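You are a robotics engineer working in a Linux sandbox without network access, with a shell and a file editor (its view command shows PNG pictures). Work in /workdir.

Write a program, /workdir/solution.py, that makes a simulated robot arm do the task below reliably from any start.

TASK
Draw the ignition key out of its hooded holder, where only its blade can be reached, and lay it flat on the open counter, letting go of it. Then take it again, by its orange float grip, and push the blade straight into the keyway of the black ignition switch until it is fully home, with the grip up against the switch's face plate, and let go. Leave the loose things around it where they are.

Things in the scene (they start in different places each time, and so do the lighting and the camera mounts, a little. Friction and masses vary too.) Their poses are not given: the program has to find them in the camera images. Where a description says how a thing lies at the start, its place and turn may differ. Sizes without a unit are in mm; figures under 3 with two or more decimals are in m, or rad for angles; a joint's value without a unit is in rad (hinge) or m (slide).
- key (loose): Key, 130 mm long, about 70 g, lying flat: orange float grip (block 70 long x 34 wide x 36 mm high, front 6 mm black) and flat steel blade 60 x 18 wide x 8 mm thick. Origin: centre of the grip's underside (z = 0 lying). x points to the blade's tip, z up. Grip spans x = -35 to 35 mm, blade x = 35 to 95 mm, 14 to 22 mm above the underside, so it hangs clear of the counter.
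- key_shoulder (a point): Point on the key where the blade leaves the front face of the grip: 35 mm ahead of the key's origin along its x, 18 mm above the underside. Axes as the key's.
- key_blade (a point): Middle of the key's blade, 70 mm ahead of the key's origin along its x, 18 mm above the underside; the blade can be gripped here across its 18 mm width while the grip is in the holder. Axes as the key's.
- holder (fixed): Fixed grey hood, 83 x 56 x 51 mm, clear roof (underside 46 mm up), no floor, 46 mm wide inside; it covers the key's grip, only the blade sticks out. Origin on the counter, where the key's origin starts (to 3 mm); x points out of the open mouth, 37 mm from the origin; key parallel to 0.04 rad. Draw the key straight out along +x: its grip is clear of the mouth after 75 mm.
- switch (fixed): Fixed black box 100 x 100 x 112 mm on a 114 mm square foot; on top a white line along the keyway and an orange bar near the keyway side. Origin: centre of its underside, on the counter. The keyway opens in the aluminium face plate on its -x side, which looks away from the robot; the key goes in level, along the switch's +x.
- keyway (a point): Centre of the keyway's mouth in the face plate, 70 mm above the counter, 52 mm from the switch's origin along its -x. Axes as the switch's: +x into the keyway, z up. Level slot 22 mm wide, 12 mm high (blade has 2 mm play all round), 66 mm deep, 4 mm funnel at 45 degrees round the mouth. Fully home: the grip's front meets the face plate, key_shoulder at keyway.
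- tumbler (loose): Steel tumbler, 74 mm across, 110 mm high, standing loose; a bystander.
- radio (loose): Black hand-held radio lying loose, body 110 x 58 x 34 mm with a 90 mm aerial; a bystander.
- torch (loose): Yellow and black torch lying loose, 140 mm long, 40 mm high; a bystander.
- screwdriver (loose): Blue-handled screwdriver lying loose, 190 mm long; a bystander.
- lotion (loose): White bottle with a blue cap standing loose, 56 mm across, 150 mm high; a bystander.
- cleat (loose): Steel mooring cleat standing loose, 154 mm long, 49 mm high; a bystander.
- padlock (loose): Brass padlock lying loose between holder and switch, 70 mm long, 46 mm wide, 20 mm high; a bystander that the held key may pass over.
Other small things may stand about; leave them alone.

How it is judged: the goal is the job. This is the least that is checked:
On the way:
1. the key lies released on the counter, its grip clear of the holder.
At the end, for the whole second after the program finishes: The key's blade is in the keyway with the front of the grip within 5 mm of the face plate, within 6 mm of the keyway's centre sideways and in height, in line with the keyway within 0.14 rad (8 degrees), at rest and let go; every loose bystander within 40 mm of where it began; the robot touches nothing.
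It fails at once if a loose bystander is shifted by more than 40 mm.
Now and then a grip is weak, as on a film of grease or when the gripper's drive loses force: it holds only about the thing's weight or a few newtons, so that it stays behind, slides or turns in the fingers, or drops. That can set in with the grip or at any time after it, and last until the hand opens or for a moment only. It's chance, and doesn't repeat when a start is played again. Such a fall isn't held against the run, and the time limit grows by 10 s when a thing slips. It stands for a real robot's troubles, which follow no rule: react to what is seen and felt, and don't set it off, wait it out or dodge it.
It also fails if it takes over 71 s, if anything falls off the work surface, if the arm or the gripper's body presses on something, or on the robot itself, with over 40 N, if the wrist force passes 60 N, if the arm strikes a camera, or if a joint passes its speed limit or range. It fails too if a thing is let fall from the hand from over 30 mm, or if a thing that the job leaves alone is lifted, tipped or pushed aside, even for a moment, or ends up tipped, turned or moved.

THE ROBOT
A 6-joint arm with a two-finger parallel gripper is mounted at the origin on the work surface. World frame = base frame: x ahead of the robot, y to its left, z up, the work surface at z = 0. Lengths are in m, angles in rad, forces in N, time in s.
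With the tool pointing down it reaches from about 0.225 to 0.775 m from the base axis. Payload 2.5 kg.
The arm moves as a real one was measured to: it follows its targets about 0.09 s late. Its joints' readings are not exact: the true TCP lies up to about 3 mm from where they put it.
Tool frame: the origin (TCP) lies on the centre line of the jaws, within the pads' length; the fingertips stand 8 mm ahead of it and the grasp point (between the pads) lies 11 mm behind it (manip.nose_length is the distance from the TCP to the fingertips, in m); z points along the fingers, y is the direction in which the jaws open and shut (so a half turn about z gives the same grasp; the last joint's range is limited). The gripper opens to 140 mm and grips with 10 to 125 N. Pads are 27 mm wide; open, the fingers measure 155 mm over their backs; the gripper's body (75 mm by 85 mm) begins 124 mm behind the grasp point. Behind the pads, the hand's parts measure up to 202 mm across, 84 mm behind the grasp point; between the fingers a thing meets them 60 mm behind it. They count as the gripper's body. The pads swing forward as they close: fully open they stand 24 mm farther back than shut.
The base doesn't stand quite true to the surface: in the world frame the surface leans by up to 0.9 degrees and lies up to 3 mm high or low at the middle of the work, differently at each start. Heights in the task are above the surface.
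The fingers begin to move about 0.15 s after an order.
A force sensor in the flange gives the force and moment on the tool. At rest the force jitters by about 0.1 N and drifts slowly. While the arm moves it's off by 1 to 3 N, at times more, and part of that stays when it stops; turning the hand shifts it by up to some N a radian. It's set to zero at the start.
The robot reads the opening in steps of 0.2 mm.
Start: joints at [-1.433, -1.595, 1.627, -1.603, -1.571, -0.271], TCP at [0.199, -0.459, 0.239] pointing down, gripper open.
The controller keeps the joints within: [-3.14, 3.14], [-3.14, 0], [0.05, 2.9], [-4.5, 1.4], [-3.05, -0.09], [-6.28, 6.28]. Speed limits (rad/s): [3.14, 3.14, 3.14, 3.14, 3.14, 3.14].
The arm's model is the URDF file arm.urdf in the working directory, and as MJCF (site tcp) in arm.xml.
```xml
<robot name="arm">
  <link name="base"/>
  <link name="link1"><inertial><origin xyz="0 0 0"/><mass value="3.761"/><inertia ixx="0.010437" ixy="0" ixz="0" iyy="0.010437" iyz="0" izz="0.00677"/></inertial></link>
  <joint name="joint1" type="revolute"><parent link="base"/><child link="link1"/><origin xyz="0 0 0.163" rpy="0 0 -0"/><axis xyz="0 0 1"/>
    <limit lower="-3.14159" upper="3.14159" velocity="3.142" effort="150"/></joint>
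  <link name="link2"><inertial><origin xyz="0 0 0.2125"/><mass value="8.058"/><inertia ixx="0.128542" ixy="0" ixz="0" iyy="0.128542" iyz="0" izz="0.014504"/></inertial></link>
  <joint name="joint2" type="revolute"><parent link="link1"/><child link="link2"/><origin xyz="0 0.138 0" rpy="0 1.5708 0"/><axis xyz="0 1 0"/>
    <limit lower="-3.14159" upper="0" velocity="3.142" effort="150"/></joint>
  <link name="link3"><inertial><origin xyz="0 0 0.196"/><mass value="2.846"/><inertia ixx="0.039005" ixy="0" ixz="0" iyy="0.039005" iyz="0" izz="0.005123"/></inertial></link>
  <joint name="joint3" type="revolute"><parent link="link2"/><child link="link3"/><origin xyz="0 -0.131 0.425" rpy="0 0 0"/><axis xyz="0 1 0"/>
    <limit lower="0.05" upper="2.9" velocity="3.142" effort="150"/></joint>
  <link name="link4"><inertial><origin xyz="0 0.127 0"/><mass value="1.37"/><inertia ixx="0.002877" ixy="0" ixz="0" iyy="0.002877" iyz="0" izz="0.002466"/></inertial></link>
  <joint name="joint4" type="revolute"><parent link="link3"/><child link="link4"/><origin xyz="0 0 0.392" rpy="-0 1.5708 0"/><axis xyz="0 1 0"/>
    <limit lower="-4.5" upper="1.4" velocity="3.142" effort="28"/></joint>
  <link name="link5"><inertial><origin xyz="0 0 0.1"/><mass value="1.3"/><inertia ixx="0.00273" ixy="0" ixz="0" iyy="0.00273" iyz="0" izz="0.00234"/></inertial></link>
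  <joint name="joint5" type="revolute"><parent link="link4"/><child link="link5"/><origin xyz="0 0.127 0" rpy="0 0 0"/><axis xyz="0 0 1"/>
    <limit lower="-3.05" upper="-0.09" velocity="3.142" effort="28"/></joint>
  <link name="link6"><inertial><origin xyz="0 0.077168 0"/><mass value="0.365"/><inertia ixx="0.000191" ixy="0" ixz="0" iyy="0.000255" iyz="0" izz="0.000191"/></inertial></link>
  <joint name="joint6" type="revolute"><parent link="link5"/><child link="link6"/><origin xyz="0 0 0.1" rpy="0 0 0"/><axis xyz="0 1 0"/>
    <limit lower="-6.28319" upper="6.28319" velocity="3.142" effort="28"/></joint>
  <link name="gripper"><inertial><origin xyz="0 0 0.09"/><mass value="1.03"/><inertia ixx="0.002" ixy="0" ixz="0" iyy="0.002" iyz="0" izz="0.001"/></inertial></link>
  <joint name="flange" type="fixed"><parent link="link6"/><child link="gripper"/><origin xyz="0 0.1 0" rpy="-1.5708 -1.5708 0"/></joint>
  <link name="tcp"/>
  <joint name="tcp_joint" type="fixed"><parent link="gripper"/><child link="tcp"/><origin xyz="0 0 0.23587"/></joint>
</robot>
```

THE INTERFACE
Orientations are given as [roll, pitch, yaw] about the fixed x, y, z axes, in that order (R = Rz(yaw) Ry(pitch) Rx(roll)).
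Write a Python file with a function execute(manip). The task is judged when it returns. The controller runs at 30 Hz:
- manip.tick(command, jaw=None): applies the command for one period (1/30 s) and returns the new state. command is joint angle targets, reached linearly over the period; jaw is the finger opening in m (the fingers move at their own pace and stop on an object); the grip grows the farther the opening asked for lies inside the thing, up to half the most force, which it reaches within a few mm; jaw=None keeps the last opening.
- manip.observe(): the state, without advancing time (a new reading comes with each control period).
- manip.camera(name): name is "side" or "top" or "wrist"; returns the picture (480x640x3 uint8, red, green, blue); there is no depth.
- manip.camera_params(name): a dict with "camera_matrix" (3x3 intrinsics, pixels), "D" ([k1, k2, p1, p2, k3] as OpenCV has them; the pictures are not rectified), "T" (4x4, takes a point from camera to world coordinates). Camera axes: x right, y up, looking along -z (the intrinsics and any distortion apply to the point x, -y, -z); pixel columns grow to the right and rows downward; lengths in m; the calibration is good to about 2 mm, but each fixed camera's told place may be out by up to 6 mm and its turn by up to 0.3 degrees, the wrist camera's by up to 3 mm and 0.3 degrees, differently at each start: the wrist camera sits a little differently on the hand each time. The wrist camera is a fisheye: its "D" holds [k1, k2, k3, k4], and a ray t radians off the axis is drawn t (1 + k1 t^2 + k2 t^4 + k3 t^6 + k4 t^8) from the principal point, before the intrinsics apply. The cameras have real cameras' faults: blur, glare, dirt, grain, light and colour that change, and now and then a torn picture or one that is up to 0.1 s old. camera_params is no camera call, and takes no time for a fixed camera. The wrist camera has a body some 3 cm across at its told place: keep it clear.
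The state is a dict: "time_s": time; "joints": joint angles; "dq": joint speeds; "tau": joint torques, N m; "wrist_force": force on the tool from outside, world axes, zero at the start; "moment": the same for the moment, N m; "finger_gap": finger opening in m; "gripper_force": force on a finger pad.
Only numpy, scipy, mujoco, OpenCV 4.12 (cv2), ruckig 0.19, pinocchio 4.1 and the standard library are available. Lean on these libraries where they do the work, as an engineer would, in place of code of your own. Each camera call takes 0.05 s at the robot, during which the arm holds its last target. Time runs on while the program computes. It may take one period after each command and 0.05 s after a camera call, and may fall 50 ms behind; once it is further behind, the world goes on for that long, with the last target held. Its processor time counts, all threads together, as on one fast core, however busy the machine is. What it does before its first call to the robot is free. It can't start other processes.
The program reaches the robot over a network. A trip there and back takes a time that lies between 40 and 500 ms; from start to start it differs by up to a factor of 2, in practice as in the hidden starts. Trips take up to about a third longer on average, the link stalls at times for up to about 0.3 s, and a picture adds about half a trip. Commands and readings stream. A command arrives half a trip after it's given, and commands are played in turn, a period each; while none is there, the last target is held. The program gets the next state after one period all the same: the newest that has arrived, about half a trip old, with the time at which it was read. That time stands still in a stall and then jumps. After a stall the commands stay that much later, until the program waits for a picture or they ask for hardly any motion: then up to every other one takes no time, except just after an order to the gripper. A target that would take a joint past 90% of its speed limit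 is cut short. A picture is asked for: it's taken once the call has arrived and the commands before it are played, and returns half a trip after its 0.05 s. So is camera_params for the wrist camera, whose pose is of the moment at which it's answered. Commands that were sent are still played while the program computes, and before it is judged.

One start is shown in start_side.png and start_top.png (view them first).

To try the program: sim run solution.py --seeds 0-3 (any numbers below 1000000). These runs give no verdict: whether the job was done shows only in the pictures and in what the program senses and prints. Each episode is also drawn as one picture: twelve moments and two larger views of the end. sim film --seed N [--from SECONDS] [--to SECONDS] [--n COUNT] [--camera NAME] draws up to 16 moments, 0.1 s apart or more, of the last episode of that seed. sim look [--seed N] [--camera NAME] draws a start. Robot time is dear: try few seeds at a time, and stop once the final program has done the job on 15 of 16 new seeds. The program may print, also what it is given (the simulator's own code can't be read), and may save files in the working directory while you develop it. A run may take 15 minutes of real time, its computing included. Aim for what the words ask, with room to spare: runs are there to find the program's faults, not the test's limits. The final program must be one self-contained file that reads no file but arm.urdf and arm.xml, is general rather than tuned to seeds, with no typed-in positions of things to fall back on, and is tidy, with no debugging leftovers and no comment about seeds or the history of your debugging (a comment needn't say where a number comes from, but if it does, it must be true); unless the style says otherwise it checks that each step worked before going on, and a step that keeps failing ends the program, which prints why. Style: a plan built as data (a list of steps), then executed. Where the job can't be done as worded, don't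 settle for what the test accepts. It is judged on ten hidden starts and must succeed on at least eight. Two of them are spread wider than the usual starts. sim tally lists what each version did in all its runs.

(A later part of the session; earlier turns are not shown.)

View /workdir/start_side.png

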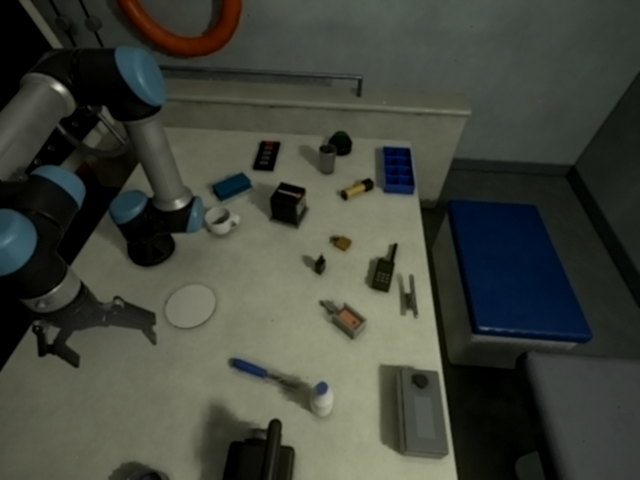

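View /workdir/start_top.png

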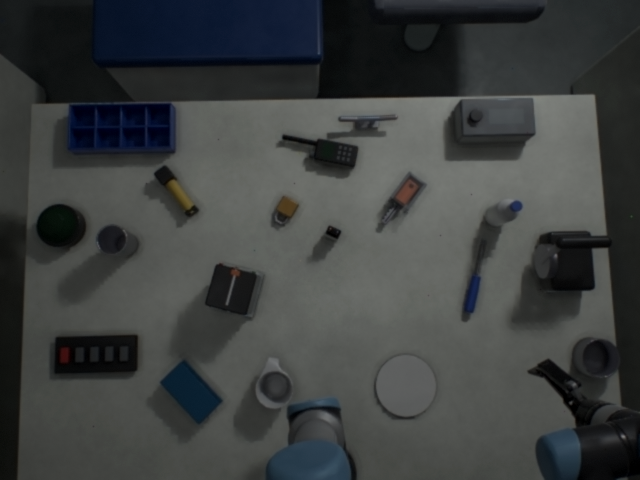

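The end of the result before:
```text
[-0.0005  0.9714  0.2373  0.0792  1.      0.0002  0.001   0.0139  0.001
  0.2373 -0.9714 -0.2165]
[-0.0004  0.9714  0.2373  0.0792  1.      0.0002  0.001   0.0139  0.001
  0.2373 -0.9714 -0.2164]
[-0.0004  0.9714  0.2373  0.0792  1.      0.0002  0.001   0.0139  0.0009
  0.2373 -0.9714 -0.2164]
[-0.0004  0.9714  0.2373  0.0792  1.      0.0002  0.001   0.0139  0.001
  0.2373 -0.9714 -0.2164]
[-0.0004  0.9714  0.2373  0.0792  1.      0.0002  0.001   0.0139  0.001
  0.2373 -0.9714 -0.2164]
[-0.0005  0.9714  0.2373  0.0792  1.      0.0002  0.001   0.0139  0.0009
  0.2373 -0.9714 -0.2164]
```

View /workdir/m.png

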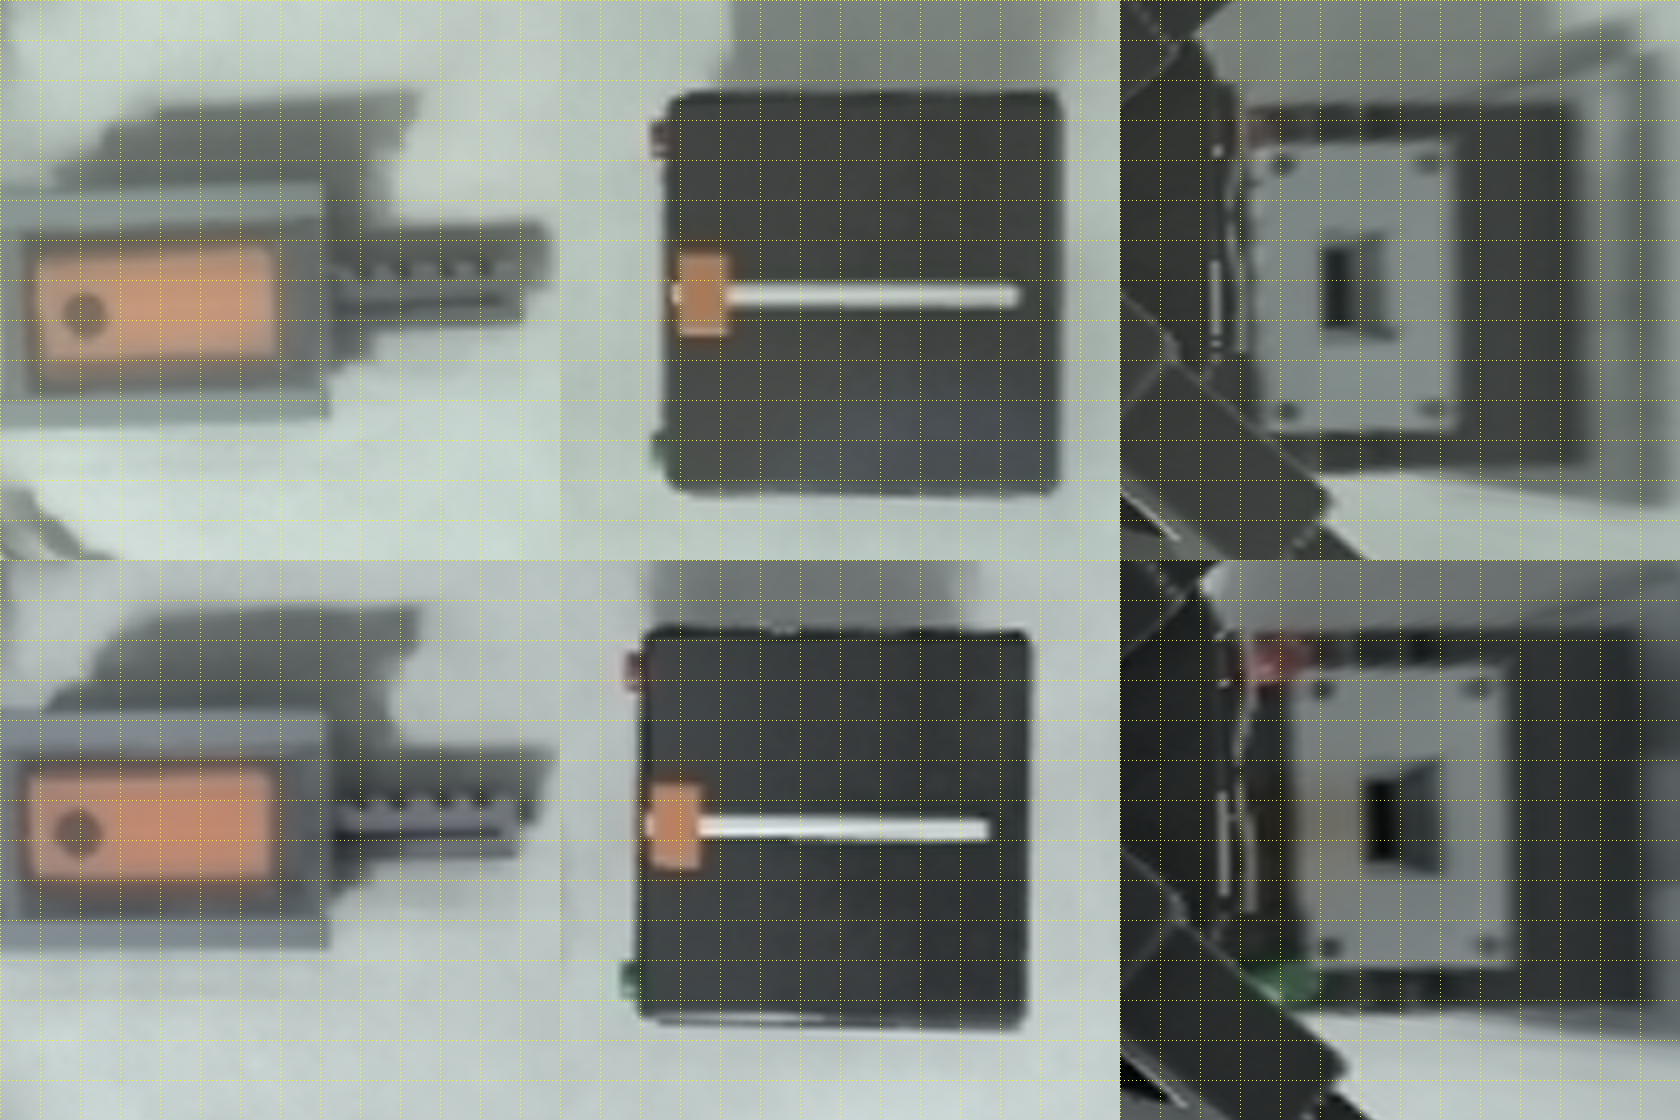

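```bash
cd /workdir; cat > vis.py <<'E'
import itertools
from dataclasses import dataclass
from functools import cached_property
import cv2, numpy as np
from scipy.spatial.transform import Rotation
cv2.setNumThreads(1)
MM = 1e-3

def pose(xyz=(0, 0, 0), yaw=0.0, pitch=0.0, roll=0.0):
    T = np.eye(4)
    T[:3, :3] = Rotation.from_euler("xyz", [roll, pitch, yaw]).as_matrix()
    T[:3, 3] = xyz
    return T

def apply(T, points):
    return np.asarray(points) @ T[:3, :3].T + T[:3, 3]

def yaw_of(T):
    return np.arctan2(T[1, 0], T[0, 0])

@dataclass
class Picture:
    rgb: np.ndarray
    lens: dict
    T: np.ndarray

    def project(self, points):
        c = ((points - self.T[:3, 3]) @ self.T[:3, :3]) * [1, -1, -1]
        K, D = np.asarray(self.lens["camera_matrix"]), np.asarray(self.lens["D"])
        zero = np.zeros(3)
        f = cv2.fisheye.projectPoints if len(D) == 4 else cv2.projectPoints
        return f(c.reshape(-1, 1, 3), zero, zero, K, D)[0].reshape(*c.shape[:-1], 2)

    @cached_property
    def channels(self):
        rgb = self.rgb.astype(np.float32)
        counter = np.median(rgb[150:300:4, 200:440:4].reshape(-1, 3), axis=0)
        light = rgb @ np.float32([0.299, 0.587, 0.114]) / np.float32(counter.mean())
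        r, g, b = np.moveaxis(rgb / counter, -1, 0)
        return np.dstack([light, r - 0.6 * g - 0.4 * b]).astype(np.float32)

    def sample(self, image, uv):
        uv = uv.astype(np.float32)
        return cv2.remap(image, uv[..., 0], uv[..., 1], cv2.INTER_CUBIC, borderMode=cv2.BORDER_REPLICATE)

LIGHT, ORANGE = 0, 1
X, Y, Z = np.eye(3)

def line(a, b, rise, channel, tag, n=None):
    a, b = np.array(a, float), np.array(b, float)
    n = n or max(2, int(np.linalg.norm(b - a) / 2.5))
    return [(p, (b - a) / np.linalg.norm(b - a), np.array(rise, float), channel, tag) for p in np.linspace(a, b, n)]

def outline(eye, low, high, radius, margin, channel, sign, tag, skip=lambda normals: False):
    """Silhouette of a box with rounded edges as seen from eye."""
    low, high = np.array(low, float) + radius, np.array(high, float) - radius
    edges = []
    for axis in range(3):
        u, v = (axis + 1) % 3, (axis + 2) % 3
        for su, sv in itertools.product((-1, 1), repeat=2):
            a = low.copy(); a[u] = high[u] if su > 0 else low[u]; a[v] = high[v] if sv > 0 else low[v]
            b = a.copy(); b[axis] = high[axis]
            a[axis] += margin; b[axis] -= margin
            n = np.cross(np.eye(3)[axis], eye - a); n /= np.linalg.norm(n)
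            n *= np.sign(n[u] * su + n[v] * sv)
            faces = su * np.eye(3)[u] + sv * np.eye(3)[v]
            if n[u] * su > 0 and n[v] * sv > 0 and not skip(faces):
                edges += line(a + radius * n, b + radius * n, sign * n, channel, tag + str(faces.astype(int)))
    return edges

def switch_edges(eye):
    e = outline(eye, (-50, -50, 6), (50, 50, 112), 3, 14, LIGHT, 1, 'box', skip=lambda f: f[2] <= 0)
    for s in (-1, 1):
        e += line((-30, 3 * s, 112.5), (36, 3 * s, 112.5), -s * Y, LIGHT, f'line{s}')
        e += line((-44, 10.5 * s, 112.5), (-37, 10.5 * s, 112.5), -s * Y, LIGHT, f'bar y{s}')
        e += line((-34, 6 * s, 112.5), (-34, 8.5 * s, 112.5), -X, LIGHT, 'bar x')
    e += line((40, -1, 112.5), (40, 1, 112.5), -X, LIGHT, 'end')
    if eye[0] < -130:
        for s in (-1, 1):
            e += line((-52, 38 * s, 48), (-52, 38 * s, 84), -s * Y, LIGHT, f'plate y{s}')
        e += line((-52, -32, 44), (-52, 32, 44), Z, LIGHT, 'plate low')
        e += line((-51, -26, 96), (-51, 26, 96), -Z, LIGHT, 'plate top')
        e += line((-52, -8, 80), (-52, 8, 80), Z, LIGHT, 'mouth top')
    return e

def key_edges(eye):
    e = outline(eye, (-35, -17, 0), (32, 17, 36), 3, 3, ORANGE, -1, 'grip', skip=lambda f: f[0] > 0)
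    e += line((29, -11, 36), (29, 11, 36), -X, LIGHT, 'band')
    for a in np.linspace(0, 2 * np.pi, 12, endpoint=False):
        n = np.array([np.cos(a), np.sin(a), 0])
        e.append((np.array([-21.5, 0, 36]) + 5.5 * n, np.cross(Z, n), n, LIGHT, 'dot%d' % (round(a / (np.pi / 2)) % 4)))
    return e

def measure_edges(pic, T, model, reach):
    eye = apply(np.linalg.inv(T), pic.T[:3, 3]) / MM
    P, along, rise, channel, tag = map(np.array, zip(*model(eye)))
    P = P * MM
    uv, ua, ur = pic.project(apply(T, np.stack([P, P + along * MM, P + rise * MM])))
    t = ua - uv; t /= np.linalg.norm(t, axis=1, keepdims=True)
    n = t[:, ::-1] * [1, -1]
    n *= np.sign(np.sum(n * (ur - uv), axis=1))[:, None]
    s = np.arange(-reach - 1, reach + 1.01, 0.25)
    line_uv = uv[:, None] + s[None, :, None] * n[:, None]
    prof = sum(pic.sample(pic.channels, line_uv + k * t[:, None]) for k in (-0.8, 0, 0.8)) / 3
    prof = prof[np.arange(len(P)), :, channel]
    slope = prof[:, 6:] - prof[:, :-6]; s = s[3:-3]
    i = np.argmax(slope[:, 1:-1] * np.exp(-0.5 * (s[1:-1] / reach) ** 2), axis=1) + 1
    rows = np.arange(len(P))
    for _ in range(2):
        i = np.clip(i + np.argmax(slope[rows[:, None], i[:, None] + [-1, 0, 1]], axis=1) - 1, 1, len(s) - 2)
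    a, b, c = (slope[rows, i + k] for k in (-1, 0, 1))
    peak = (b >= a) & (b >= c) & (b > 0.025)
    offset = s[i] + 0.25 * np.clip(0.5 * (a - c) / np.minimum(a - 2 * b + c, -1e-9), -1, 1)
    return P, n, uv + offset[:, None] * n, peak * np.clip(b / 0.08, 0, 1), tag

def nudge(T, d):
    return T @ pose(d[:3], d[5], d[4], d[3])

def fit(pics, T0, model, sigma, reaches=(4, 2.5, 1.5, 1.5), report=False):
    d = np.zeros(7); sigma = np.r_[sigma, 0.4]
    for reach in reaches:
        found = [measure_edges(p, nudge(T0, d), model, reach) for p in pics]
        w0 = np.concatenate([f[3] for f in found])
        def residual(d):
            T = nudge(T0, d)
            return np.concatenate([np.sum((p.project(apply(T, f[0])) - f[2]) * f[1], axis=1) for p, f in zip(pics, found)]) + d[6]
        r = residual(d)
        J = np.stack([(residual(d + 1e-5 * e) - r) / 1e-5 for e in np.eye(7)], axis=1)
        step = np.zeros(7)
        for k in range(12):
            scale = max(0.3, reach / (1 + k) ** 1.0 * 0.8)
            w = w0 / (1 + ((r + J @ step) / scale) ** 2) / 0.5 ** 2
            step = -np.linalg.solve(J.T * w @ J + np.diag(sigma ** -2.0), J.T * w @ r + d / sigma ** 2)
        d = d + step
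    r = r + J @ step
    good = (np.abs(r) < 0.7) & (w0 > 0.3)
    if report:
        k = 0
        for f in found:
            rr = r[k:k + len(f[0])]; k += len(f[0])
            print('   ', ' '.join('%s:%.2f(%d%%)' % (t, np.median(rr[(f[4] == t) & (f[3] > 0)]) if ((f[4] == t) & (f[3] > 0)).any() else 9, 100 * f[3][f[4] == t].mean()) for t in dict.fromkeys(f[4])))
        print('   bias %.2f' % d[6])
    return nudge(T0, d), good.mean()
E
cat > t1.py <<'E'
from vis import *
import pickle,time
np.set_printoptions(precision=2,suppress=True)
def desc(T): return np.r_[T[:3,3]*1e3,np.degrees(Rotation.from_matrix(T[:3,:3]).as_euler('xyz'))]
for f in ('v_443','v_457','v_528'):
    d=pickle.load(open(f'd/{f}.pkl','rb')); c=d['c']; V=[Picture(v[2],v[1],v[1]['T']) for v in d['views']]
    K=pose([*c['key'][0],0],c['key'][1]); S=pose([*c['switch'][0],0],c['switch'][1])
    t=time.time()
    sg=[.01,.01,.005,.008,.008,.1]
    S1,g=fit(V[4:5],S,switch_edges,sg,(9,5,2.5,1.5)); print(f,desc(S),desc(S1),g,time.time()-t)
    S2,g=fit(V[4:],S1,switch_edges,sg,report=True); print(desc(S2),g)
    for I in ([4,5,6],[4,7],[4,8],[5,6]): T,g=fit([V[i] for i in I],S2,switch_edges,sg); print(I,desc(T),g)
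    K1,g=fit(V[:1],K,key_edges,sg,(9,5,2.5,1.5)); print('key',desc(K),desc(K1),g)
    K2,g=fit(V[:4],K1,key_edges,sg,report=True); print(desc(K2),g)
    for I in ([0,3],[1,2]): T,g=fit([V[i] for i in I],K2,key_edges,sg); print(I,desc(T),g)
E
python3 t1.py
```

```text
v_443 [444. 296.   0.   0.   0. 167.] [438.05 294.24   1.7   -0.31   0.21 167.76] 0.9759036144578314 0.03427910804748535
    box[ 0 -1  1]:0.27(100%) box[0 1 1]:-0.58(96%) box[-1  0  1]:0.16(100%) box[1 0 1]:0.19(100%) line-1:-0.57(100%) bar y-1:-1.20(50%) bar x:0.27(100%) line1:0.49(100%) bar y1:0.88(100%) end:-1.12(50%)
    box[ 0 -1  1]:-0.23(36%) box[1 0 1]:0.75(100%) line-1:0.17(100%) bar y-1:-0.34(100%) bar x:-0.40(100%) line1:-0.24(100%) bar y1:0.33(100%) end:-0.93(100%)
    box[0 1 1]:0.03(57%) box[1 0 1]:0.02(84%) line-1:-0.02(100%) bar y-1:-0.29(100%) bar x:0.76(100%) line1:-0.02(100%) bar y1:0.09(100%) end:-0.24(100%)
    box[ 0 -1  1]:-0.58(65%) box[0 1 1]:0.47(53%) box[1 0 1]:0.61(16%) line-1:0.29(61%) bar y-1:-0.04(100%) bar x:0.24(100%) line1:-0.50(60%) bar y1:-0.32(100%) end:9.00(0%) plate y-1:0.05(100%) plate y1:-0.27(100%) plate low:0.02(100%) plate top:-0.05(100%) mouth top:0.03(100%)
    box[ 0 -1  1]:0.16(6%) box[0 1 1]:0.08(21%) box[1 0 1]:-0.58(1%) line-1:-0.55(14%) bar y-1:9.00(0%) bar x:-0.75(18%) line1:-1.34(2%) bar y1:9.00(0%) end:-0.31(22%) plate y-1:-0.07(100%) plate y1:-0.23(100%) plate low:-0.31(100%) plate top:0.07(100%) mouth top:0.29(100%)
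   bias 0.19
[439.07 296.41   2.53  -1.08   0.46 167.94] 0.671875
[4, 5, 6] [439.52 296.21   2.19  -1.24   0.72 167.49] 0.8705583756345178
[4, 7] [439.39 296.62   2.34  -1.56   0.64 168.13] 0.7194805194805195
[4, 8] [438.91 297.06   2.67  -1.84   0.36 167.97] 0.6623376623376623
[5, 6] [440.29 296.63   3.07  -1.27   0.49 167.26] 0.8333333333333334
key [ 507.52 -377.03    0.      0.      0.    126.7 ] [ 501.69 -379.53   -8.58   -0.02    0.01  121.81] 0.9027777777777778
    grip[ 0 -1  1]:-0.07(91%) grip[0 1 1]:0.03(76%) grip[-1  0  1]:-0.01(69%) band:-0.28(100%) dot0:0.26(100%) dot1:0.20(100%) dot2:1.02(100%) dot3:1.01(100%)
    grip[ 0 -1  1]:0.04(92%) grip[ 0  1 -1]:-0.57(30%) grip[-1  0  1]:0.14(79%) grip[-1  1  0]:-0.76(8%) band:-0.61(87%) dot0:0.25(100%) dot1:0.07(100%) dot2:0.43(100%) dot3:0.50(100%)
    grip[ 0 -1 -1]:-0.27(35%) grip[0 1 1]:-0.08(85%) grip[-1  0  1]:-0.41(73%) grip[-1 -1  0]:9.00(0%) band:-0.00(100%) dot0:-0.29(100%) dot1:-0.18(100%) dot2:1.57(100%) dot3:1.28(100%)
    grip[ 0 -1  1]:0.05(97%) grip[0 1 1]:-0.02(84%) grip[-1  0 -1]:9.00(0%) grip[-1 -1  0]:9.00(0%) grip[-1  1  0]:-0.24(13%) band:0.01(100%) dot0:-0.48(100%) dot1:0.44(100%) dot2:1.16(100%) dot3:0.78(100%)
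   bias 0.51
[ 501.62 -379.64   -5.73   -0.11    0.06  122.43] 0.7283950617283951
[0, 3] [ 501.65 -379.34   -6.96   -0.15    0.11  122.05] 0.7716049382716049
[1, 2] [ 501.45 -379.86   -3.19   -0.17    0.06  123.9 ] 0.6296296296296297
v_457 [458. 150.   0.   0.   0. 176.] [464.44 149.58   0.68  -0.08   0.12 178.3 ] 0.9879518072289156 0.0261685848236084
    box[ 0 -1  1]:0.12(100%) box[0 1 1]:-0.45(100%) box[-1  0  1]:0.27(100%) box[1 0 1]:0.54(100%) line-1:-0.32(100%) bar y-1:-0.44(100%) bar x:0.01(100%) line1:0.25(100%) bar y1:0.69(100%) end:-1.29(100%)
    box[ 0 -1  1]:-0.07(38%) box[1 0 1]:0.63(100%) line-1:0.19(100%) bar y-1:-0.05(100%) bar x:0.02(100%) line1:-0.17(100%) bar y1:0.10(100%) end:-0.55(100%)
    box[0 1 1]:-0.07(65%) box[1 0 1]:0.26(88%) line-1:0.01(100%) bar y-1:-0.03(100%) bar x:0.67(100%) line1:-0.05(100%) bar y1:0.25(100%) end:-0.07(100%)
    box[ 0 -1  1]:-0.40(73%) box[0 1 1]:0.08(57%) box[1 0 1]:0.29(14%) line-1:0.14(63%) bar y-1:0.28(100%) bar x:0.61(100%) line1:-0.27(59%) bar y1:0.03(100%) end:1.35(50%) plate y-1:0.13(100%) plate y1:-0.24(100%) plate low:-0.13(100%) plate top:-0.19(100%) mouth top:-0.00(100%)
    box[ 0 -1  1]:0.62(61%) box[0 1 1]:0.68(31%) box[1 0 1]:1.73(2%) line-1:0.87(22%) bar y-1:9.00(0%) bar x:0.41(50%) line1:0.07(6%) bar y1:0.09(44%) end:9.00(0%) plate y-1:-0.16(100%) plate y1:-0.06(100%) plate low:-0.47(100%) plate top:0.10(100%) mouth top:0.14(100%)
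   bias 0.21
[464.01 150.8    1.61  -0.43  -0.06 178.81] 0.71875
[4, 5, 6] [465.45 150.87   1.63  -0.57   0.5  178.41] 0.9035532994923858
[4, 7] [463.43 151.32   1.39  -0.79  -0.34 179.18] 0.7818181818181819
[4, 8] [462.9  151.07   1.8   -0.84  -0.53 178.74] 0.6467532467532467
[5, 6] [465.51 150.99   2.    -0.49   0.19 178.48] 0.8508771929824561
key [ 648.29 -164.31    0.      0.      0.    128.39] [ 657.48 -168.49   -8.21    0.04   -0.03  124.72] 1.0
    grip[ 0 -1  1]:-0.16(90%) grip[ 0  1 -1]:0.19(77%) grip[-1  0  1]:-0.27(67%) grip[-1  1  0]:-0.21(65%) band:-0.63(100%) dot0:0.18(100%) dot1:-0.08(100%) dot2:0.34(100%) dot3:0.44(100%)
    grip[ 0 -1  1]:0.11(98%) grip[ 0  1 -1]:9.00(0%) grip[-1  0  1]:0.08(70%) grip[-1  1  0]:9.00(0%) band:-0.86(50%) dot0:0.22(100%) dot1:0.51(100%) dot2:0.16(100%) dot3:-0.21(100%)
    grip[ 0 -1 -1]:-0.15(67%) grip[0 1 1]:-0.27(57%) grip[-1  0  1]:-0.30(53%) grip[-1 -1  0]:9.00(0%) band:-0.29(100%) dot0:-0.39(100%) dot1:-0.55(100%) dot2:0.82(100%) dot3:0.95(100%)
    grip[ 0 -1  1]:0.12(97%) grip[ 0  1 -1]:0.31(71%) grip[-1  0 -1]:-1.10(21%) grip[-1 -1  0]:9.00(0%) band:0.01(100%) dot0:-0.39(100%) dot1:0.21(100%) dot2:0.98(100%) dot3:0.29(100%)
   bias 0.44
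[ 657.29 -168.38   -0.89    0.41    0.07  124.07] 0.7098765432098766
[0, 3] [ 656.55 -168.28   -2.53    0.46    0.08  125.4 ] 0.7901234567901234
[1, 2] [ 658.07 -168.21    0.18    0.57    0.08  122.87] 0.6234567901234568
v_528 [528.  80.   0.   0.   0. 179.] [ 529.92   83.07   -1.98    0.01    0.19 -179.96] 0.9939759036144579 0.026714801788330078
    box[ 0 -1  1]:0.52(100%) box[0 1 1]:-0.68(100%) box[-1  0  1]:0.09(100%) box[1 0 1]:0.57(100%) line-1:-0.66(100%) bar y-1:-0.90(100%) bar x:0.00(100%) line1:0.48(100%) bar y1:1.00(100%) end:-1.03(100%)
    box[ 0 -1  1]:-0.00(34%) box[1 0 1]:0.67(100%) line-1:-0.04(100%) bar y-1:-0.16(100%) bar x:-0.11(100%) line1:-0.09(100%) bar y1:0.26(100%) end:-0.90(100%)
    box[0 1 1]:-0.03(57%) box[1 0 1]:0.25(100%) line-1:-0.03(100%) bar y-1:-0.44(100%) bar x:0.64(100%) line1:-0.11(100%) bar y1:0.12(100%) end:-0.45(100%)
    box[ 0 -1  1]:-0.49(76%) box[0 1 1]:0.15(80%) box[1 0 1]:0.70(16%) line-1:0.25(72%) bar y-1:0.10(100%) bar x:0.82(100%) line1:-0.35(71%) bar y1:-0.14(100%) end:9.00(0%) plate y-1:0.07(100%) plate y1:-0.32(100%) plate low:-0.18(100%) plate top:-0.03(100%) mouth top:0.24(100%)
    box[ 0 -1  1]:-0.27(67%) box[0 1 1]:0.52(17%) box[1 0 1]:9.00(0%) line-1:0.73(33%) bar y-1:9.00(0%) bar x:9.00(0%) line1:-0.11(2%) bar y1:9.00(0%) end:9.00(0%) plate y-1:-0.28(100%) plate y1:-0.14(100%) plate low:-0.41(100%) plate top:0.34(100%) mouth top:-0.09(100%)
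   bias 0.16
[ 530.73   85.3    -0.39   -0.64    0.81 -179.52] 0.6610576923076923
[4, 5, 6] [531.75  84.67  -0.99  -0.53   1.17 179.78] 0.8705583756345178
[4, 7] [ 530.53   85.36   -0.2    -0.89    0.64 -179.05] 0.7194805194805195
[4, 8] [ 530.52   85.69    0.41   -1.37    0.74 -179.7 ] 0.6207792207792208
[5, 6] [532.1   85.54  -0.46  -0.76   1.12 179.8 ] 0.8552631578947368
key [ 559.07 -286.96    0.      0.      0.    129.85] [ 562.02 -284.31   -6.03   -0.19   -0.02  129.4 ] 0.8271604938271605
    grip[ 0 -1  1]:-0.02(99%) grip[ 0  1 -1]:-0.02(84%) grip[-1  0  1]:0.10(90%) grip[-1  1  0]:-0.31(17%) band:-0.55(100%) dot0:-0.55(100%) dot1:-0.01(100%) dot2:0.82(100%) dot3:0.43(100%)
    grip[ 0 -1  1]:0.16(98%) grip[ 0  1 -1]:-1.05(8%) grip[-1  0  1]:0.10(78%) grip[-1  1  0]:9.00(0%) band:-0.86(87%) dot0:0.07(100%) dot1:0.14(100%) dot2:0.18(100%) dot3:0.17(100%)
    grip[ 0 -1 -1]:-0.42(61%) grip[0 1 1]:-0.06(86%) grip[-1  0  1]:-0.59(83%) grip[-1 -1  0]:9.00(0%) band:0.10(100%) dot0:-0.55(100%) dot1:-0.47(100%) dot2:0.96(100%) dot3:0.72(100%)
    grip[ 0 -1  1]:0.01(98%) grip[ 0  1 -1]:-0.03(78%) grip[-1  0 -1]:-0.16(4%) grip[-1 -1  0]:9.00(0%) band:-0.13(100%) dot0:-0.57(100%) dot1:0.35(100%) dot2:1.17(100%) dot3:0.56(100%)
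   bias 0.38
[ 561.31 -285.33   -2.21   -0.12    0.12  129.05] 0.7006172839506173
[0, 3] [ 561.68 -285.29   -2.1    -0.32    0.14  128.71] 0.7368421052631579
[1, 2] [ 560.54 -286.03    1.4     0.11    0.14  129.36] 0.6481481481481481
```

```bash
cd /workdir; cp pics/look_1.png looks/top_1.png; for i in 2 3 4 5 6; do cp pics/look_$i.png looks/top_$i.png; done; cat > t2.py <<'E'
from vis import *
import pickle
np.set_printoptions(precision=2,suppress=True)
for s in range(1,37):
    rgb=cv2.imread(f'looks/top_{s}.png')[...,::-1].astype(np.float32)
    ctr=np.median(rgb[150:300:4, 200:440:4].reshape(-1, 3), axis=0)
    f=cv2.GaussianBlur(rgb/ctr,(0,0),1); r,g,b=np.moveaxis(f,-1,0)
    o=r-.6*g-.4*b
    m=(o>0.09); m[:100]=0; m[340:]=0
    n,lab,st,ce=cv2.connectedComponentsWithStats(m.astype(np.uint8))
    print(s,ctr.astype(int),' | '.join('%d,%d a%d o%.2f h%.2f'%(*ce[i],st[i,4],np.percentile(o[lab==i],75),(r-g)[lab==i].sum()/(r-b)[lab==i].sum()) for i in range(1,n) if st[i,4]>40))
E
python3 t2.py
```

```text
1 [81 87 92] 228,182 a349 o0.21 h0.07 | 285,210 a315 o0.27 h0.44 | 302,237 a98 o0.34 h0.70 | 368,257 a414 o0.47 h0.71
2 [88 90 89] 195,200 a464 o0.29 h0.22 | 292,199 a402 o0.32 h0.40 | 471,271 a385 o0.38 h0.69 | 199,275 a102 o0.27 h0.67
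3 [146 150 148] 194,207 a467 o0.30 h0.27 | 300,202 a346 o0.29 h0.38 | 298,231 a102 o0.29 h0.74 | 446,242 a381 o0.35 h0.75 | 79,334 a132 o0.39 h1.03
4 [157 153 151] 206,201 a413 o0.25 h0.16 | 394,213 a338 o0.29 h0.69 | 288,221 a368 o0.30 h0.33 | 266,269 a86 o0.24 h0.73
5 [137 149 162] 207,185 a417 o0.28 h0.23 | 276,207 a320 o0.25 h0.36 | 432,213 a346 o0.39 h0.79 | 266,234 a83 o0.25 h0.79 | 557,269 a60 o0.18 h0.60
6 [125 124 128] 231,193 a371 o0.33 h0.36 | 201,208 a453 o0.27 h0.19 | 296,216 a106 o0.27 h0.65 | 399,252 a411 o0.37 h0.67
7 [201 205 197] 234,198 a440 o0.25 h0.19 | 410,217 a347 o0.30 h0.75 | 288,219 a351 o0.29 h0.35 | 248,269 a96 o0.25 h0.71
8 [43 43 40] 214,188 a450 o0.29 h0.11 | 273,217 a352 o0.34 h0.32 | 417,236 a374 o0.42 h0.73 | 239,275 a89 o0.32 h0.63
9 [250 250 247] 192,215 a416 o0.22 h0.17 | 272,212 a323 o0.23 h0.25 | 410,240 a314 o0.19 h0.62 | 244,279 a99 o0.23 h0.62
10 [205 204 206] 209,194 a369 o0.20 h0.05 | 276,221 a361 o0.31 h0.38 | 418,220 a384 o0.34 h0.80 | 194,284 a95 o0.26 h0.76 | 65,333 a161 o0.35 h1.04
11 [248 250 247] 310,198 a280 o0.22 h0.31 | 213,208 a371 o0.17 h0.06 | 229,260 a73 o0.20 h0.67 | 460,280 a282 o0.13 h0.55
12 [242 243 242] 193,193 a390 o0.21 h0.10 | 394,212 a334 o0.24 h0.73 | 249,213 a93 o0.25 h0.71 | 328,255 a328 o0.27 h0.32
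13 [142 145 145] 210,203 a424 o0.25 h0.20 | 305,206 a337 o0.28 h0.36 | 429,223 a336 o0.31 h0.70 | 256,237 a91 o0.26 h0.69
14 [141 147 148] 213,178 a480 o0.30 h0.24 | 402,193 a388 o0.38 h0.73 | 301,206 a371 o0.32 h0.38 | 253,224 a106 o0.28 h0.69 | 63,335 a94 o0.28 h1.00
15 [179 185 184] 377,189 a348 o0.32 h0.76 | 225,197 a425 o0.25 h0.12 | 305,212 a360 o0.32 h0.39 | 190,277 a98 o0.29 h0.75 | 75,337 a49 o0.24 h0.99
16 [175 175 170] 221,196 a440 o0.28 h0.13 | 278,216 a364 o0.29 h0.36 | 469,234 a396 o0.41 h0.75 | 234,263 a115 o0.32 h0.71
17 [182 189 193] 224,214 a461 o0.26 h0.23 | 300,214 a359 o0.30 h0.40 | 459,245 a377 o0.33 h0.80 | 256,251 a88 o0.24 h0.69 | 74,337 a43 o0.27 h1.05
18 [173 171 167] 199,182 a378 o0.21 h0.10 | 311,183 a349 o0.29 h0.36 | 287,232 a85 o0.25 h0.68 | 464,268 a357 o0.35 h0.77 | 76,334 a92 o0.22 h1.07
19 [122 117 120] 214,209 a455 o0.28 h0.23 | 269,228 a354 o0.28 h0.33 | 440,267 a368 o0.32 h0.73 | 199,311 a93 o0.25 h0.74
20 [162 177 183] 195,184 a407 o0.26 h0.21 | 289,207 a282 o0.21 h0.42 | 463,245 a356 o0.33 h0.76 | 601,276 a233 o0.12 h0.71 | 240,274 a94 o0.28 h0.72
21 [151 150 144] 208,199 a476 o0.27 h0.28 | 425,209 a366 o0.31 h0.76 | 278,225 a379 o0.35 h0.40 | 190,276 a99 o0.26 h0.73
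22 [165 167 163] 212,199 a406 o0.23 h0.22 | 286,207 a350 o0.26 h0.38 | 469,226 a373 o0.31 h0.71 | 208,260 a90 o0.26 h0.72
23 [149 149 141] 212,190 a428 o0.25 h0.20 | 271,203 a351 o0.30 h0.37 | 452,228 a449 o0.35 h0.72 | 583,249 a53 o0.11 h0.49 | 262,269 a103 o0.27 h0.76 | 70,334 a124 o0.34 h1.02
24 [108 106  96] 210,203 a471 o0.28 h0.18 | 286,206 a354 o0.30 h0.37 | 452,253 a426 o0.37 h0.72 | 216,300 a114 o0.28 h0.71
25 [147 144 149] 213,206 a424 o0.26 h0.25 | 296,216 a356 o0.27 h0.34 | 472,241 a378 o0.42 h0.74 | 286,273 a93 o0.27 h0.70
26 [150 166 185] 197,195 a371 o0.21 h0.07 | 306,213 a328 o0.26 h0.39 | 410,249 a345 o0.34 h0.71 | 263,263 a91 o0.27 h0.67 | 72,337 a53 o0.30 h1.05
27 [122 124 119] 193,186 a443 o0.26 h0.15 | 307,188 a357 o0.31 h0.38 | 284,222 a99 o0.29 h0.75 | 477,249 a405 o0.36 h0.82 | 74,334 a141 o0.44 h1.01
28 [65 65 61] 207,197 a491 o0.34 h0.30 | 365,201 a364 o0.39 h0.81 | 289,202 a356 o0.32 h0.35 | 186,267 a104 o0.30 h0.72
29 [149 144 128] 218,202 a489 o0.25 h0.16 | 277,203 a362 o0.28 h0.37 | 465,267 a460 o0.37 h0.71 | 271,282 a114 o0.27 h0.69
30 [ 95 100 103] 213,206 a409 o0.25 h0.12 | 286,228 a333 o0.30 h0.34 | 433,243 a374 o0.40 h0.73 | 266,261 a88 o0.28 h0.73 | 563,273 a50 o0.15 h0.75
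31 [166 170 171] 201,189 a455 o0.29 h0.27 | 281,206 a354 o0.31 h0.43 | 424,245 a402 o0.39 h0.82 | 222,263 a109 o0.30 h0.77
32 [52 54 53] 213,179 a478 o0.32 h0.19 | 294,210 a353 o0.29 h0.37 | 375,224 a359 o0.34 h0.72 | 215,264 a103 o0.28 h0.67
33 [153 158 148] 239,190 a465 o0.27 h0.18 | 284,198 a370 o0.32 h0.41 | 406,204 a436 o0.38 h0.84 | 258,241 a101 o0.29 h0.81 | 70,335 a116 o0.36 h1.06
34 [167 160 137] 213,201 a481 o0.28 h0.23 | 299,200 a362 o0.31 h0.42 | 402,272 a416 o0.35 h0.75 | 236,282 a101 o0.25 h0.72
35 [162 164 166] 229,189 a440 o0.26 h0.20 | 295,213 a346 o0.28 h0.39 | 244,229 a95 o0.25 h0.76 | 428,261 a346 o0.33 h0.79
36 [225 227 228] 209,200 a399 o0.21 h0.11 | 267,194 a297 o0.22 h0.41 | 398,237 a343 o0.29 h0.69 | 259,282 a107 o0.26 h0.67
```

```bash
cd /workdir; cat > mot.py <<'E'
import mujoco
from ruckig import InputParameter, Ruckig, Trajectory
DT = 1 / 30
TOOL = np.diag([-1.0, 1, -1, 1])

def plan_view(pic, centre, half, z, step):
    x, y = np.meshgrid(np.arange(-half[0], half[0], step) + centre[0], np.arange(-half[1], half[1], step) + centre[1])
    return np.dstack([x, y, np.full_like(x, z)])

def orange_patches(pic, centre, half, z):
    step = 2.5 * MM
    grid = plan_view(pic, centre, half, z, step)
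    counter = np.median(pic.rgb[150:300:4, 200:440:4].reshape(-1, 3), axis=0)
    flat = pic.sample(pic.rgb, pic.project(grid)) / counter
    r, g, b = np.moveaxis(cv2.GaussianBlur(flat, (0, 0), 1), -1, 0)
    mask = (r - 0.6 * g - 0.4 * b > 0.08) & (r - g > 0.48 * (r - b))
    count, labels = cv2.connectedComponents(mask.astype(np.uint8))
    return [(grid[labels == i], np.sum(labels == i) * (step / MM) ** 2) for i in range(1, count)]

def spot_key(pic, centre, half):
    P = [p for p in orange_patches(pic, centre, half, 0.036) if 1000 < p[1] < 5000]
    pts = min(P, key=lambda p: abs(p[1] - 2300))[0]
    c = pts.mean(0); v = np.linalg.svd(pts - c, full_matrices=False)[2][0]
    if v @ [-1, 1, 0] < 0: v = -v
    return pose([*(c + 3 * MM * v)[:2], 0], np.arctan2(v[1], v[0]))

def spot_switch(pic, centre, half):
    best = (0,)
    yaws = np.radians(np.arange(0, 360, 1.5))
    u = np.stack([np.cos(yaws), np.sin(yaws), 0 * yaws], 1)[:, None]; v = np.cross(Z, u)
    for pts, area in orange_patches(pic, centre, half, 0.112):
        if 150 < area < 900:
            c = pts.mean(0); L = c + np.linspace(15, 75, 16)[:, None] * MM * u
            on, left, right = (pic.sample(pic.channels, pic.project(L + k * MM * v))[..., 0] for k in (0, 12, -12))
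            side = np.maximum(left, right)
            score = ((on - side) / (on + side + 0.1)).mean(1); i = score.argmax()
            if score[i] > best[0]: best = (score[i], pose([*(c + 40.5 * MM * u[i, 0])[:2], 0], yaws[i]))
    return best[1]

class Arm:
    def __init__(self, manip):
        self.manip = manip
        self.model = mujoco.MjModel.from_xml_path("arm.xml"); self.data = mujoco.MjData(self.model)
        self.state = manip.observe(); self.q = np.array(self.state["joints"]); self.log = []
        self.lens = {n: manip.camera_params(n) for n in ("top", "side", "wrist")}
        self.mount = np.linalg.inv(self.fk(self.q)) @ self.lens["wrist"]["T"]
        self.pics = []; self.tag = ''
    def fk(self, q):
        self.data.qpos[:] = q; mujoco.mj_kinematics(self.model, self.data)
        T = np.eye(4); T[:3, :3] = self.data.site_xmat[0].reshape(3, 3); T[:3, 3] = self.data.site_xpos[0]
        return T @ TOOL
    def ik(self, T, q):
        q = q.copy(); J = np.zeros((6, 6))
        for _ in range(30):
            C = self.fk(q); e = np.r_[T[:3, 3] - C[:3, 3], cv2.Rodrigues(T[:3, :3] @ C[:3, :3].T)[0].ravel()]
            if np.abs(e).max() < 2e-5: return q
            mujoco.mj_comPos(self.model, self.data); mujoco.mj_jacSite(self.model, self.data, J[:3], J[3:], 0)
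            q += np.linalg.solve(J.T @ J + 1e-6 * np.eye(6), J.T @ e)
        raise RuntimeError('ik')
    def tick(self, q=None, jaw=None):
        if q is not None: self.q = q
        self.state = self.manip.tick(self.q, jaw); self.log.append((self.tag, self.q.copy(), self.state))
    def move(self, goal, speed=0.45, jaw=None, stop=None):
        start = self.fk(self.q); shift = goal[:3, 3] - start[:3, 3]
        turn = Rotation.from_matrix(goal[:3, :3] @ start[:3, :3].T).as_rotvec()
        L = max(np.linalg.norm(shift), 0.3 * np.linalg.norm(turn), 1e-5)
        i = InputParameter(1); i.target_position = [L]; i.max_velocity = [speed]; i.max_acceleration = [1.2]; i.max_jerk = [10]
        tr = Trajectory(1); Ruckig(1).calculate(i, tr)
        for t in np.arange(DT, tr.duration + DT, DT):
            s = tr.at_time(min(t, tr.duration))[0][0] / L
            T = np.eye(4); T[:3, 3] = start[:3, 3] + s * shift; T[:3, :3] = cv2.Rodrigues(s * turn)[0] @ start[:3, :3]
            self.tick(self.ik(T, self.q), jaw)
            if stop and stop(): return False
        return True
    def settle(self):
        for _ in range(30):
            self.tick()
            if np.abs(self.state["joints"] - self.q).max() < 4e-4: break
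        self.tick(); self.tick()
    def look(self, name='wrist'):
        self.settle()
        rgb = self.manip.camera(name); self.state = self.manip.observe()
        p = Picture(rgb, self.lens[name], self.fk(self.state["joints"]) @ self.mount if name == 'wrist' else self.lens[name]['T'])
        self.pics.append((self.tag, name, rgb, p.lens, p.T, self.fk(self.state["joints"])))
        return p
    def jaw(self, w, n=20):
        for _ in range(n): self.tick(jaw=w)
E
cat > probe_tail.py <<'E'
import pickle
def desc(T): return np.round(np.r_[T[:3,3]*1e3,np.degrees(Rotation.from_matrix(T[:3,:3]).as_euler('xyz'))],2)
def level(T): return pose(T[:3,3],yaw_of(T))
def execute(manip):
    np.set_printoptions(precision=2,suppress=True,linewidth=200)
    a=Arm(manip); top=a.look('top'); a.look('side')
    K=spot_key(top,(0.52,0),(0.3,0.55)); S=spot_switch(top,(0.52,0),(0.3,0.55)); print(desc(K),desc(S))
    sg=[.01,.01,.005,.008,.008,.1]
    try:
        a.tag='sw'
        a.move(S@pose([0.06,0,0.2])); a.move(S@pose([0.06,0,0.14])); p=a.look(); S=spot_switch(p,S[:2,3],(.08,.08)); S,g=fit([p],S,switch_edges,sg); print(desc(S),g); S=level(S)
        for d in ([0,.02,0],[0,-.02,0],[.02,0,0],[-.02,0,0],[0,0,.02],[0,0,-.015]):
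            a.move(S@pose(np.add([0.06,0,0.14],d))); a.move(S@pose([0.06,0,0.14])); T,g=fit([a.look()],S,switch_edges,sg); print(d,desc(np.linalg.inv(S)@T),g)
        for d in ([0,.07,0],[0,-.07,0],[-.07,0,0],[0.07,0,0],[-.16,0,0]):
            a.move(S@pose(np.add([0.06,0,0.14],d))); T,g=fit([a.look()],S,switch_edges,sg); print('at',d,desc(np.linalg.inv(S)@T),g)
        a.tag='key'
        a.move(S@pose([-.1,0,0.19]),jaw=.045); a.move(K@pose([.07,0,.19])); a.move(K@pose([.07,0,.07])); p=a.look(); K=spot_key(p,K[:2,3],(.08,.08)); K,g=fit([p],K,key_edges,[.01,.01,.001,.001,.001,.1]); print(desc(K),g); K=level(K)
        a.tag='down'; a.move(K@pose([.068,0,.017]),0.1); a.look(); a.tag='grip'; a.jaw(0.0); print('gap',a.state['finger_gap'],a.state['gripper_force'],a.state['wrist_force'])
        a.tag='draw'; a.move(K@pose([.068,0,.020]),0.05); a.look(); a.move(K@pose([.163,0,.020]),0.1); a.look(); a.move(K@pose([.163,0,.017]),0.05); a.settle(); a.jaw(0.045,15)
        a.tag='free'; K=K@pose([.095,0,0])
        for d in ([.07,0,.06],[.07,.07,.06],[.07,-.07,.06],[0,0,.06]):
            a.move(K@pose(d),jaw=.06); T,g=fit([a.look()],K,key_edges,sg); print('at',d,desc(np.linalg.inv(K)@T),g)
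        K=K@pose([(np.linalg.inv(K)@T)[0,3],(np.linalg.inv(K)@T)[1,3],0],yaw_of(np.linalg.inv(K)@T))
        a.move(K@pose([0,0,.016]),0.1); a.look(); a.tag='grip2'
        for w in (.034,.033,.032,.031,.03,.028,.02,.032):
            a.jaw(w,15); print(w,'gap',a.state['finger_gap'],a.state['gripper_force'],a.state['wrist_force'])
        a.jaw(.02,10); a.look(); m0=a.state['moment']; f0=a.state['wrist_force']
        a.tag='lift'; a.move(K@pose([0,0,.05]),0.1); a.look(); print('dF,dM',a.state['wrist_force']-f0,1e3*K[:3,:3].T@(a.state['moment']-m0))
        a.tag='press'; f0=a.state['wrist_force']; a.move(K@pose([0,0,.02]),0.1); a.move(K@pose([0,0,.010]),0.004,stop=lambda:a.state['wrist_force'][2]-f0[2]>12); a.settle()
        a.tag='carry'; a.move(K@pose([0,0,.16]),0.3); a.move(S@pose([-.16,0,.16]),0.3); a.move(S@pose([-.16,0,.068]),0.2); p=a.look(); a.look('side'); f0=a.state['wrist_force']
        a.tag='insert'; a.move(S@pose([-.084,0,.068]),0.012,stop=lambda:np.linalg.norm(a.state['wrist_force']-f0)>15); a.look()
        a.tag='rel'; a.jaw(.05); a.look(); a.move(a.fk(a.q)@pose([-.01,0,.07]),.15); a.look(); a.look('top')
    finally:
        pickle.dump((a.pics,a.log,K,S),open('d/m_%d.pkl'%int(1e3*S[0,3]),'wb'))
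E
cat vis.py mot.py probe_tail.py > p2.py; sim run p2.py --seeds 7-8; ls d
```

```text
seed 7: stopped at 36.83 s: the force at the wrist passed 60 N (36.83 s, 0.17 s of it while the program computed)
  peaks (forces smoothed over 0.04 s; joint_speed as a share of its limit): {'wrist_N': 62.02, 'joint_speed': 0.47}
  printed:
    [ 636.52 -197.85    0.      0.      0.    152.48] [450.19 196.59   0.     0.     0.   172.5 ]
    [453.05 200.06   2.21  -0.28   0.15 171.83] 0.8795180722891566
    [0, 0.02, 0] [-0.14 -0.23  0.11 -0.2   0.21 -0.18] 0.9879518072289156
    [0, -0.02, 0] [-0.19 -0.2   0.08 -0.2   0.24 -0.17] 0.9879518072289156
    [0.02, 0, 0] [-0.23 -0.21  0.29 -0.21  0.22 -0.16] 0.9879518072289156
    [-0.02, 0, 0] [-0.12 -0.24  0.04 -0.21  0.21 -0.18] 0.9879518072289156
    [0, 0, 0.02] [-0.13 -0.24  0.06 -0.21  0.2  -0.16] 0.9879518072289156
    [0, 0, -0.015] [-0.13 -0.22 -0.02 -0.2   0.22 -0.18] 0.9879518072289156
    at [0, 0.07, 0] [-0.9  -2.6  -1.27 -0.81  0.09 -0.11] 1.0
    at [0, -0.07, 0] [ 0.68  1.71 -1.89  0.12  0.07 -0.14] 0.9928571428571429
    at [-0.07, 0, 0] [-1.43 -0.55  2.76 -0.3   0.04  0.34] 0.9714285714285714
    at [0.07, 0, 0] [ 1.6   0.72  2.11  0.01  0.01 -0.21] 0.9714285714285714
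    at [-0.16, 0, 0] [ 0.45 -1.69  2.43 -0.66 -0.17  0.34] 0.8356164383561644
    [ 637.64 -197.71   -0.54   -0.      0.    153.04] 0.9259259259259259
    gap 0.01768 4.825382083654404 [-1.07  1.22  0.57]
    at [0.07, 0, 0.06] [-1.95  0.37 -4.94  0.01  0.01  0.61] 0.9027777777777778
    at [0.07, 0.07, 0.06] [-2.5  -3.48 -4.57 -0.2   0.05  0.26] 0.8641975308641975
    at [0.07, -0.07, 0.06] [ 0.   -0.12  0.58 -0.06 -0.08  0.62] 0.8148148148148148
    at [0, 0, 0.06] [-0.35  0.6  -4.58  0.17 -0.01  1.11] 0.8271604938271605
    0.034 gap 0.034170000000000006 3.803824558854103 [-1.56  1.2   1.26]
    0.033 gap 0.033490000000000006 13.818153887987137 [-1.65  1.13  0.86]
    0.032 gap 0.03383 2.978973649442196 [-1.46  0.89  0.14]
    0.031 gap 0.03383 2.97885037958622 [-1.44  0.94  0.17]
    0.03 gap 0.03383 2.9796458780765533 [-1.28  1.04  0.04]
    0.028 gap 0.03383 2.9810019582509995 [-1.36  0.96  0.11]
    0.02 gap 0.03383 2.9801492393016815 [-1.42  0.82  0.19]
    0.032 gap 0.03383 2.9803523048758507 [-1.48  0.96  0.26]
    dF,dM [ 0.26  0.02 -0.49] [-5.85 -7.38 -6.2 ]
seed 8: ran (56.69 s, 0.19 s of it while the program computed)
  peaks (forces smoothed over 0.04 s; joint_speed as a share of its limit): {'wrist_N': 27.11, 'joint_speed': 0.47}
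  printed:
    [ 591.22 -249.75    0.      0.      0.    147.85] [441.87 191.15   0.     0.     0.   171.  ]
    [441.91 194.82  -1.05  -0.19   0.22 170.53] 0.9819277108433735
    [0, 0.02, 0] [ 0.17 -0.11 -0.38 -0.16  0.29 -0.08] 0.9819277108433735
    [0, -0.02, 0] [ 0.13 -0.05 -0.41 -0.15  0.29 -0.03] 0.9879518072289156
    [0.02, 0, 0] [ 0.12 -0.03 -0.36 -0.14  0.29 -0.03] 0.9879518072289156
    [-0.02, 0, 0] [ 0.16 -0.09 -0.35 -0.16  0.29 -0.06] 0.9819277108433735
    [0, 0, 0.02] [ 0.17 -0.11 -0.37 -0.16  0.29 -0.08] 0.9819277108433735
    [0, 0, -0.015] [ 0.17 -0.1  -0.35 -0.16  0.29 -0.08] 0.9759036144578314
    at [0, 0.07, 0] [-0.25 -1.13  1.09 -0.44  0.01  0.13] 0.9857142857142858
    at [0, -0.07, 0] [ 1.98  1.68 -0.07  0.2  -0.03  0.26] 0.9785714285714285
    at [-0.07, 0, 0] [-1.31 -0.31  3.51 -0.02  0.11  0.24] 0.9714285714285714
    at [0.07, 0, 0] [ 2.1   0.88  3.11 -0.18 -0.07  0.08] 0.9428571428571428
    at [-0.16, 0, 0] [ 0.78 -1.41  2.44 -0.12 -0.24  0.46] 0.8538812785388128
    [ 592.25 -247.42   -0.54   -0.     -0.    148.2 ] 0.8888888888888888
    gap 0.014450000000000001 63.769429365220276 [ 2.49 -0.48  2.97]
    at [0.07, 0, 0.06] [-0.02  0.12 -5.9   0.37 -0.03 -0.23] 0.9629629629629629
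    at [0.07, 0.07, 0.06] [-1.22 -3.85 -6.2  -0.11 -0.04  0.52] 1.0
    at [0.07, -0.07, 0.06] [ 1.17  3.62 -6.09  0.26 -0.07  1.78] 0.7901234567901234
    at [0, 0, 0.06] [ 3.55 -1.2  -7.88  0.32 -0.12  0.26] 0.9135802469135802
    0.034 gap 0.034 0.14975591606344096 [ 3.22 -0.71  0.14]
    0.033 gap 0.033490000000000006 13.914910107851028 [ 2.88 -0.57  1.4 ]
    0.032 gap 0.03298 27.775478661060333 [ 2.63 -0.39  2.55]
    0.031 gap 0.03247 41.57381057739258 [ 2.51 -0.38  3.28]
    0.03 gap 0.032130000000000006 55.31551480293274 [ 2.31 -0.35  4.63]
    0.028 gap 0.03179 61.43153786659241 [ 2.25 -0.38  4.79]
    0.02 gap 0.03179 61.43151640892029 [ 2.23 -0.36  4.73]
    0.032 gap 0.03247 45.653196573257446 [ 2.8  -0.76  3.39]
    dF,dM [ 0.33 -0.78 -5.73] [ 31.04 155.24  -6.32]
seed 7 drawn, picture: /workdir/pics/film_7_7.png
seed 8 drawn, picture: /workdir/pics/film_7_8.png
2 run
m_441.pkl
m_453.pkl
p0_0.pkl
p0_1.pkl
v_443.pkl
v_457.pkl
v_528.pkl
```

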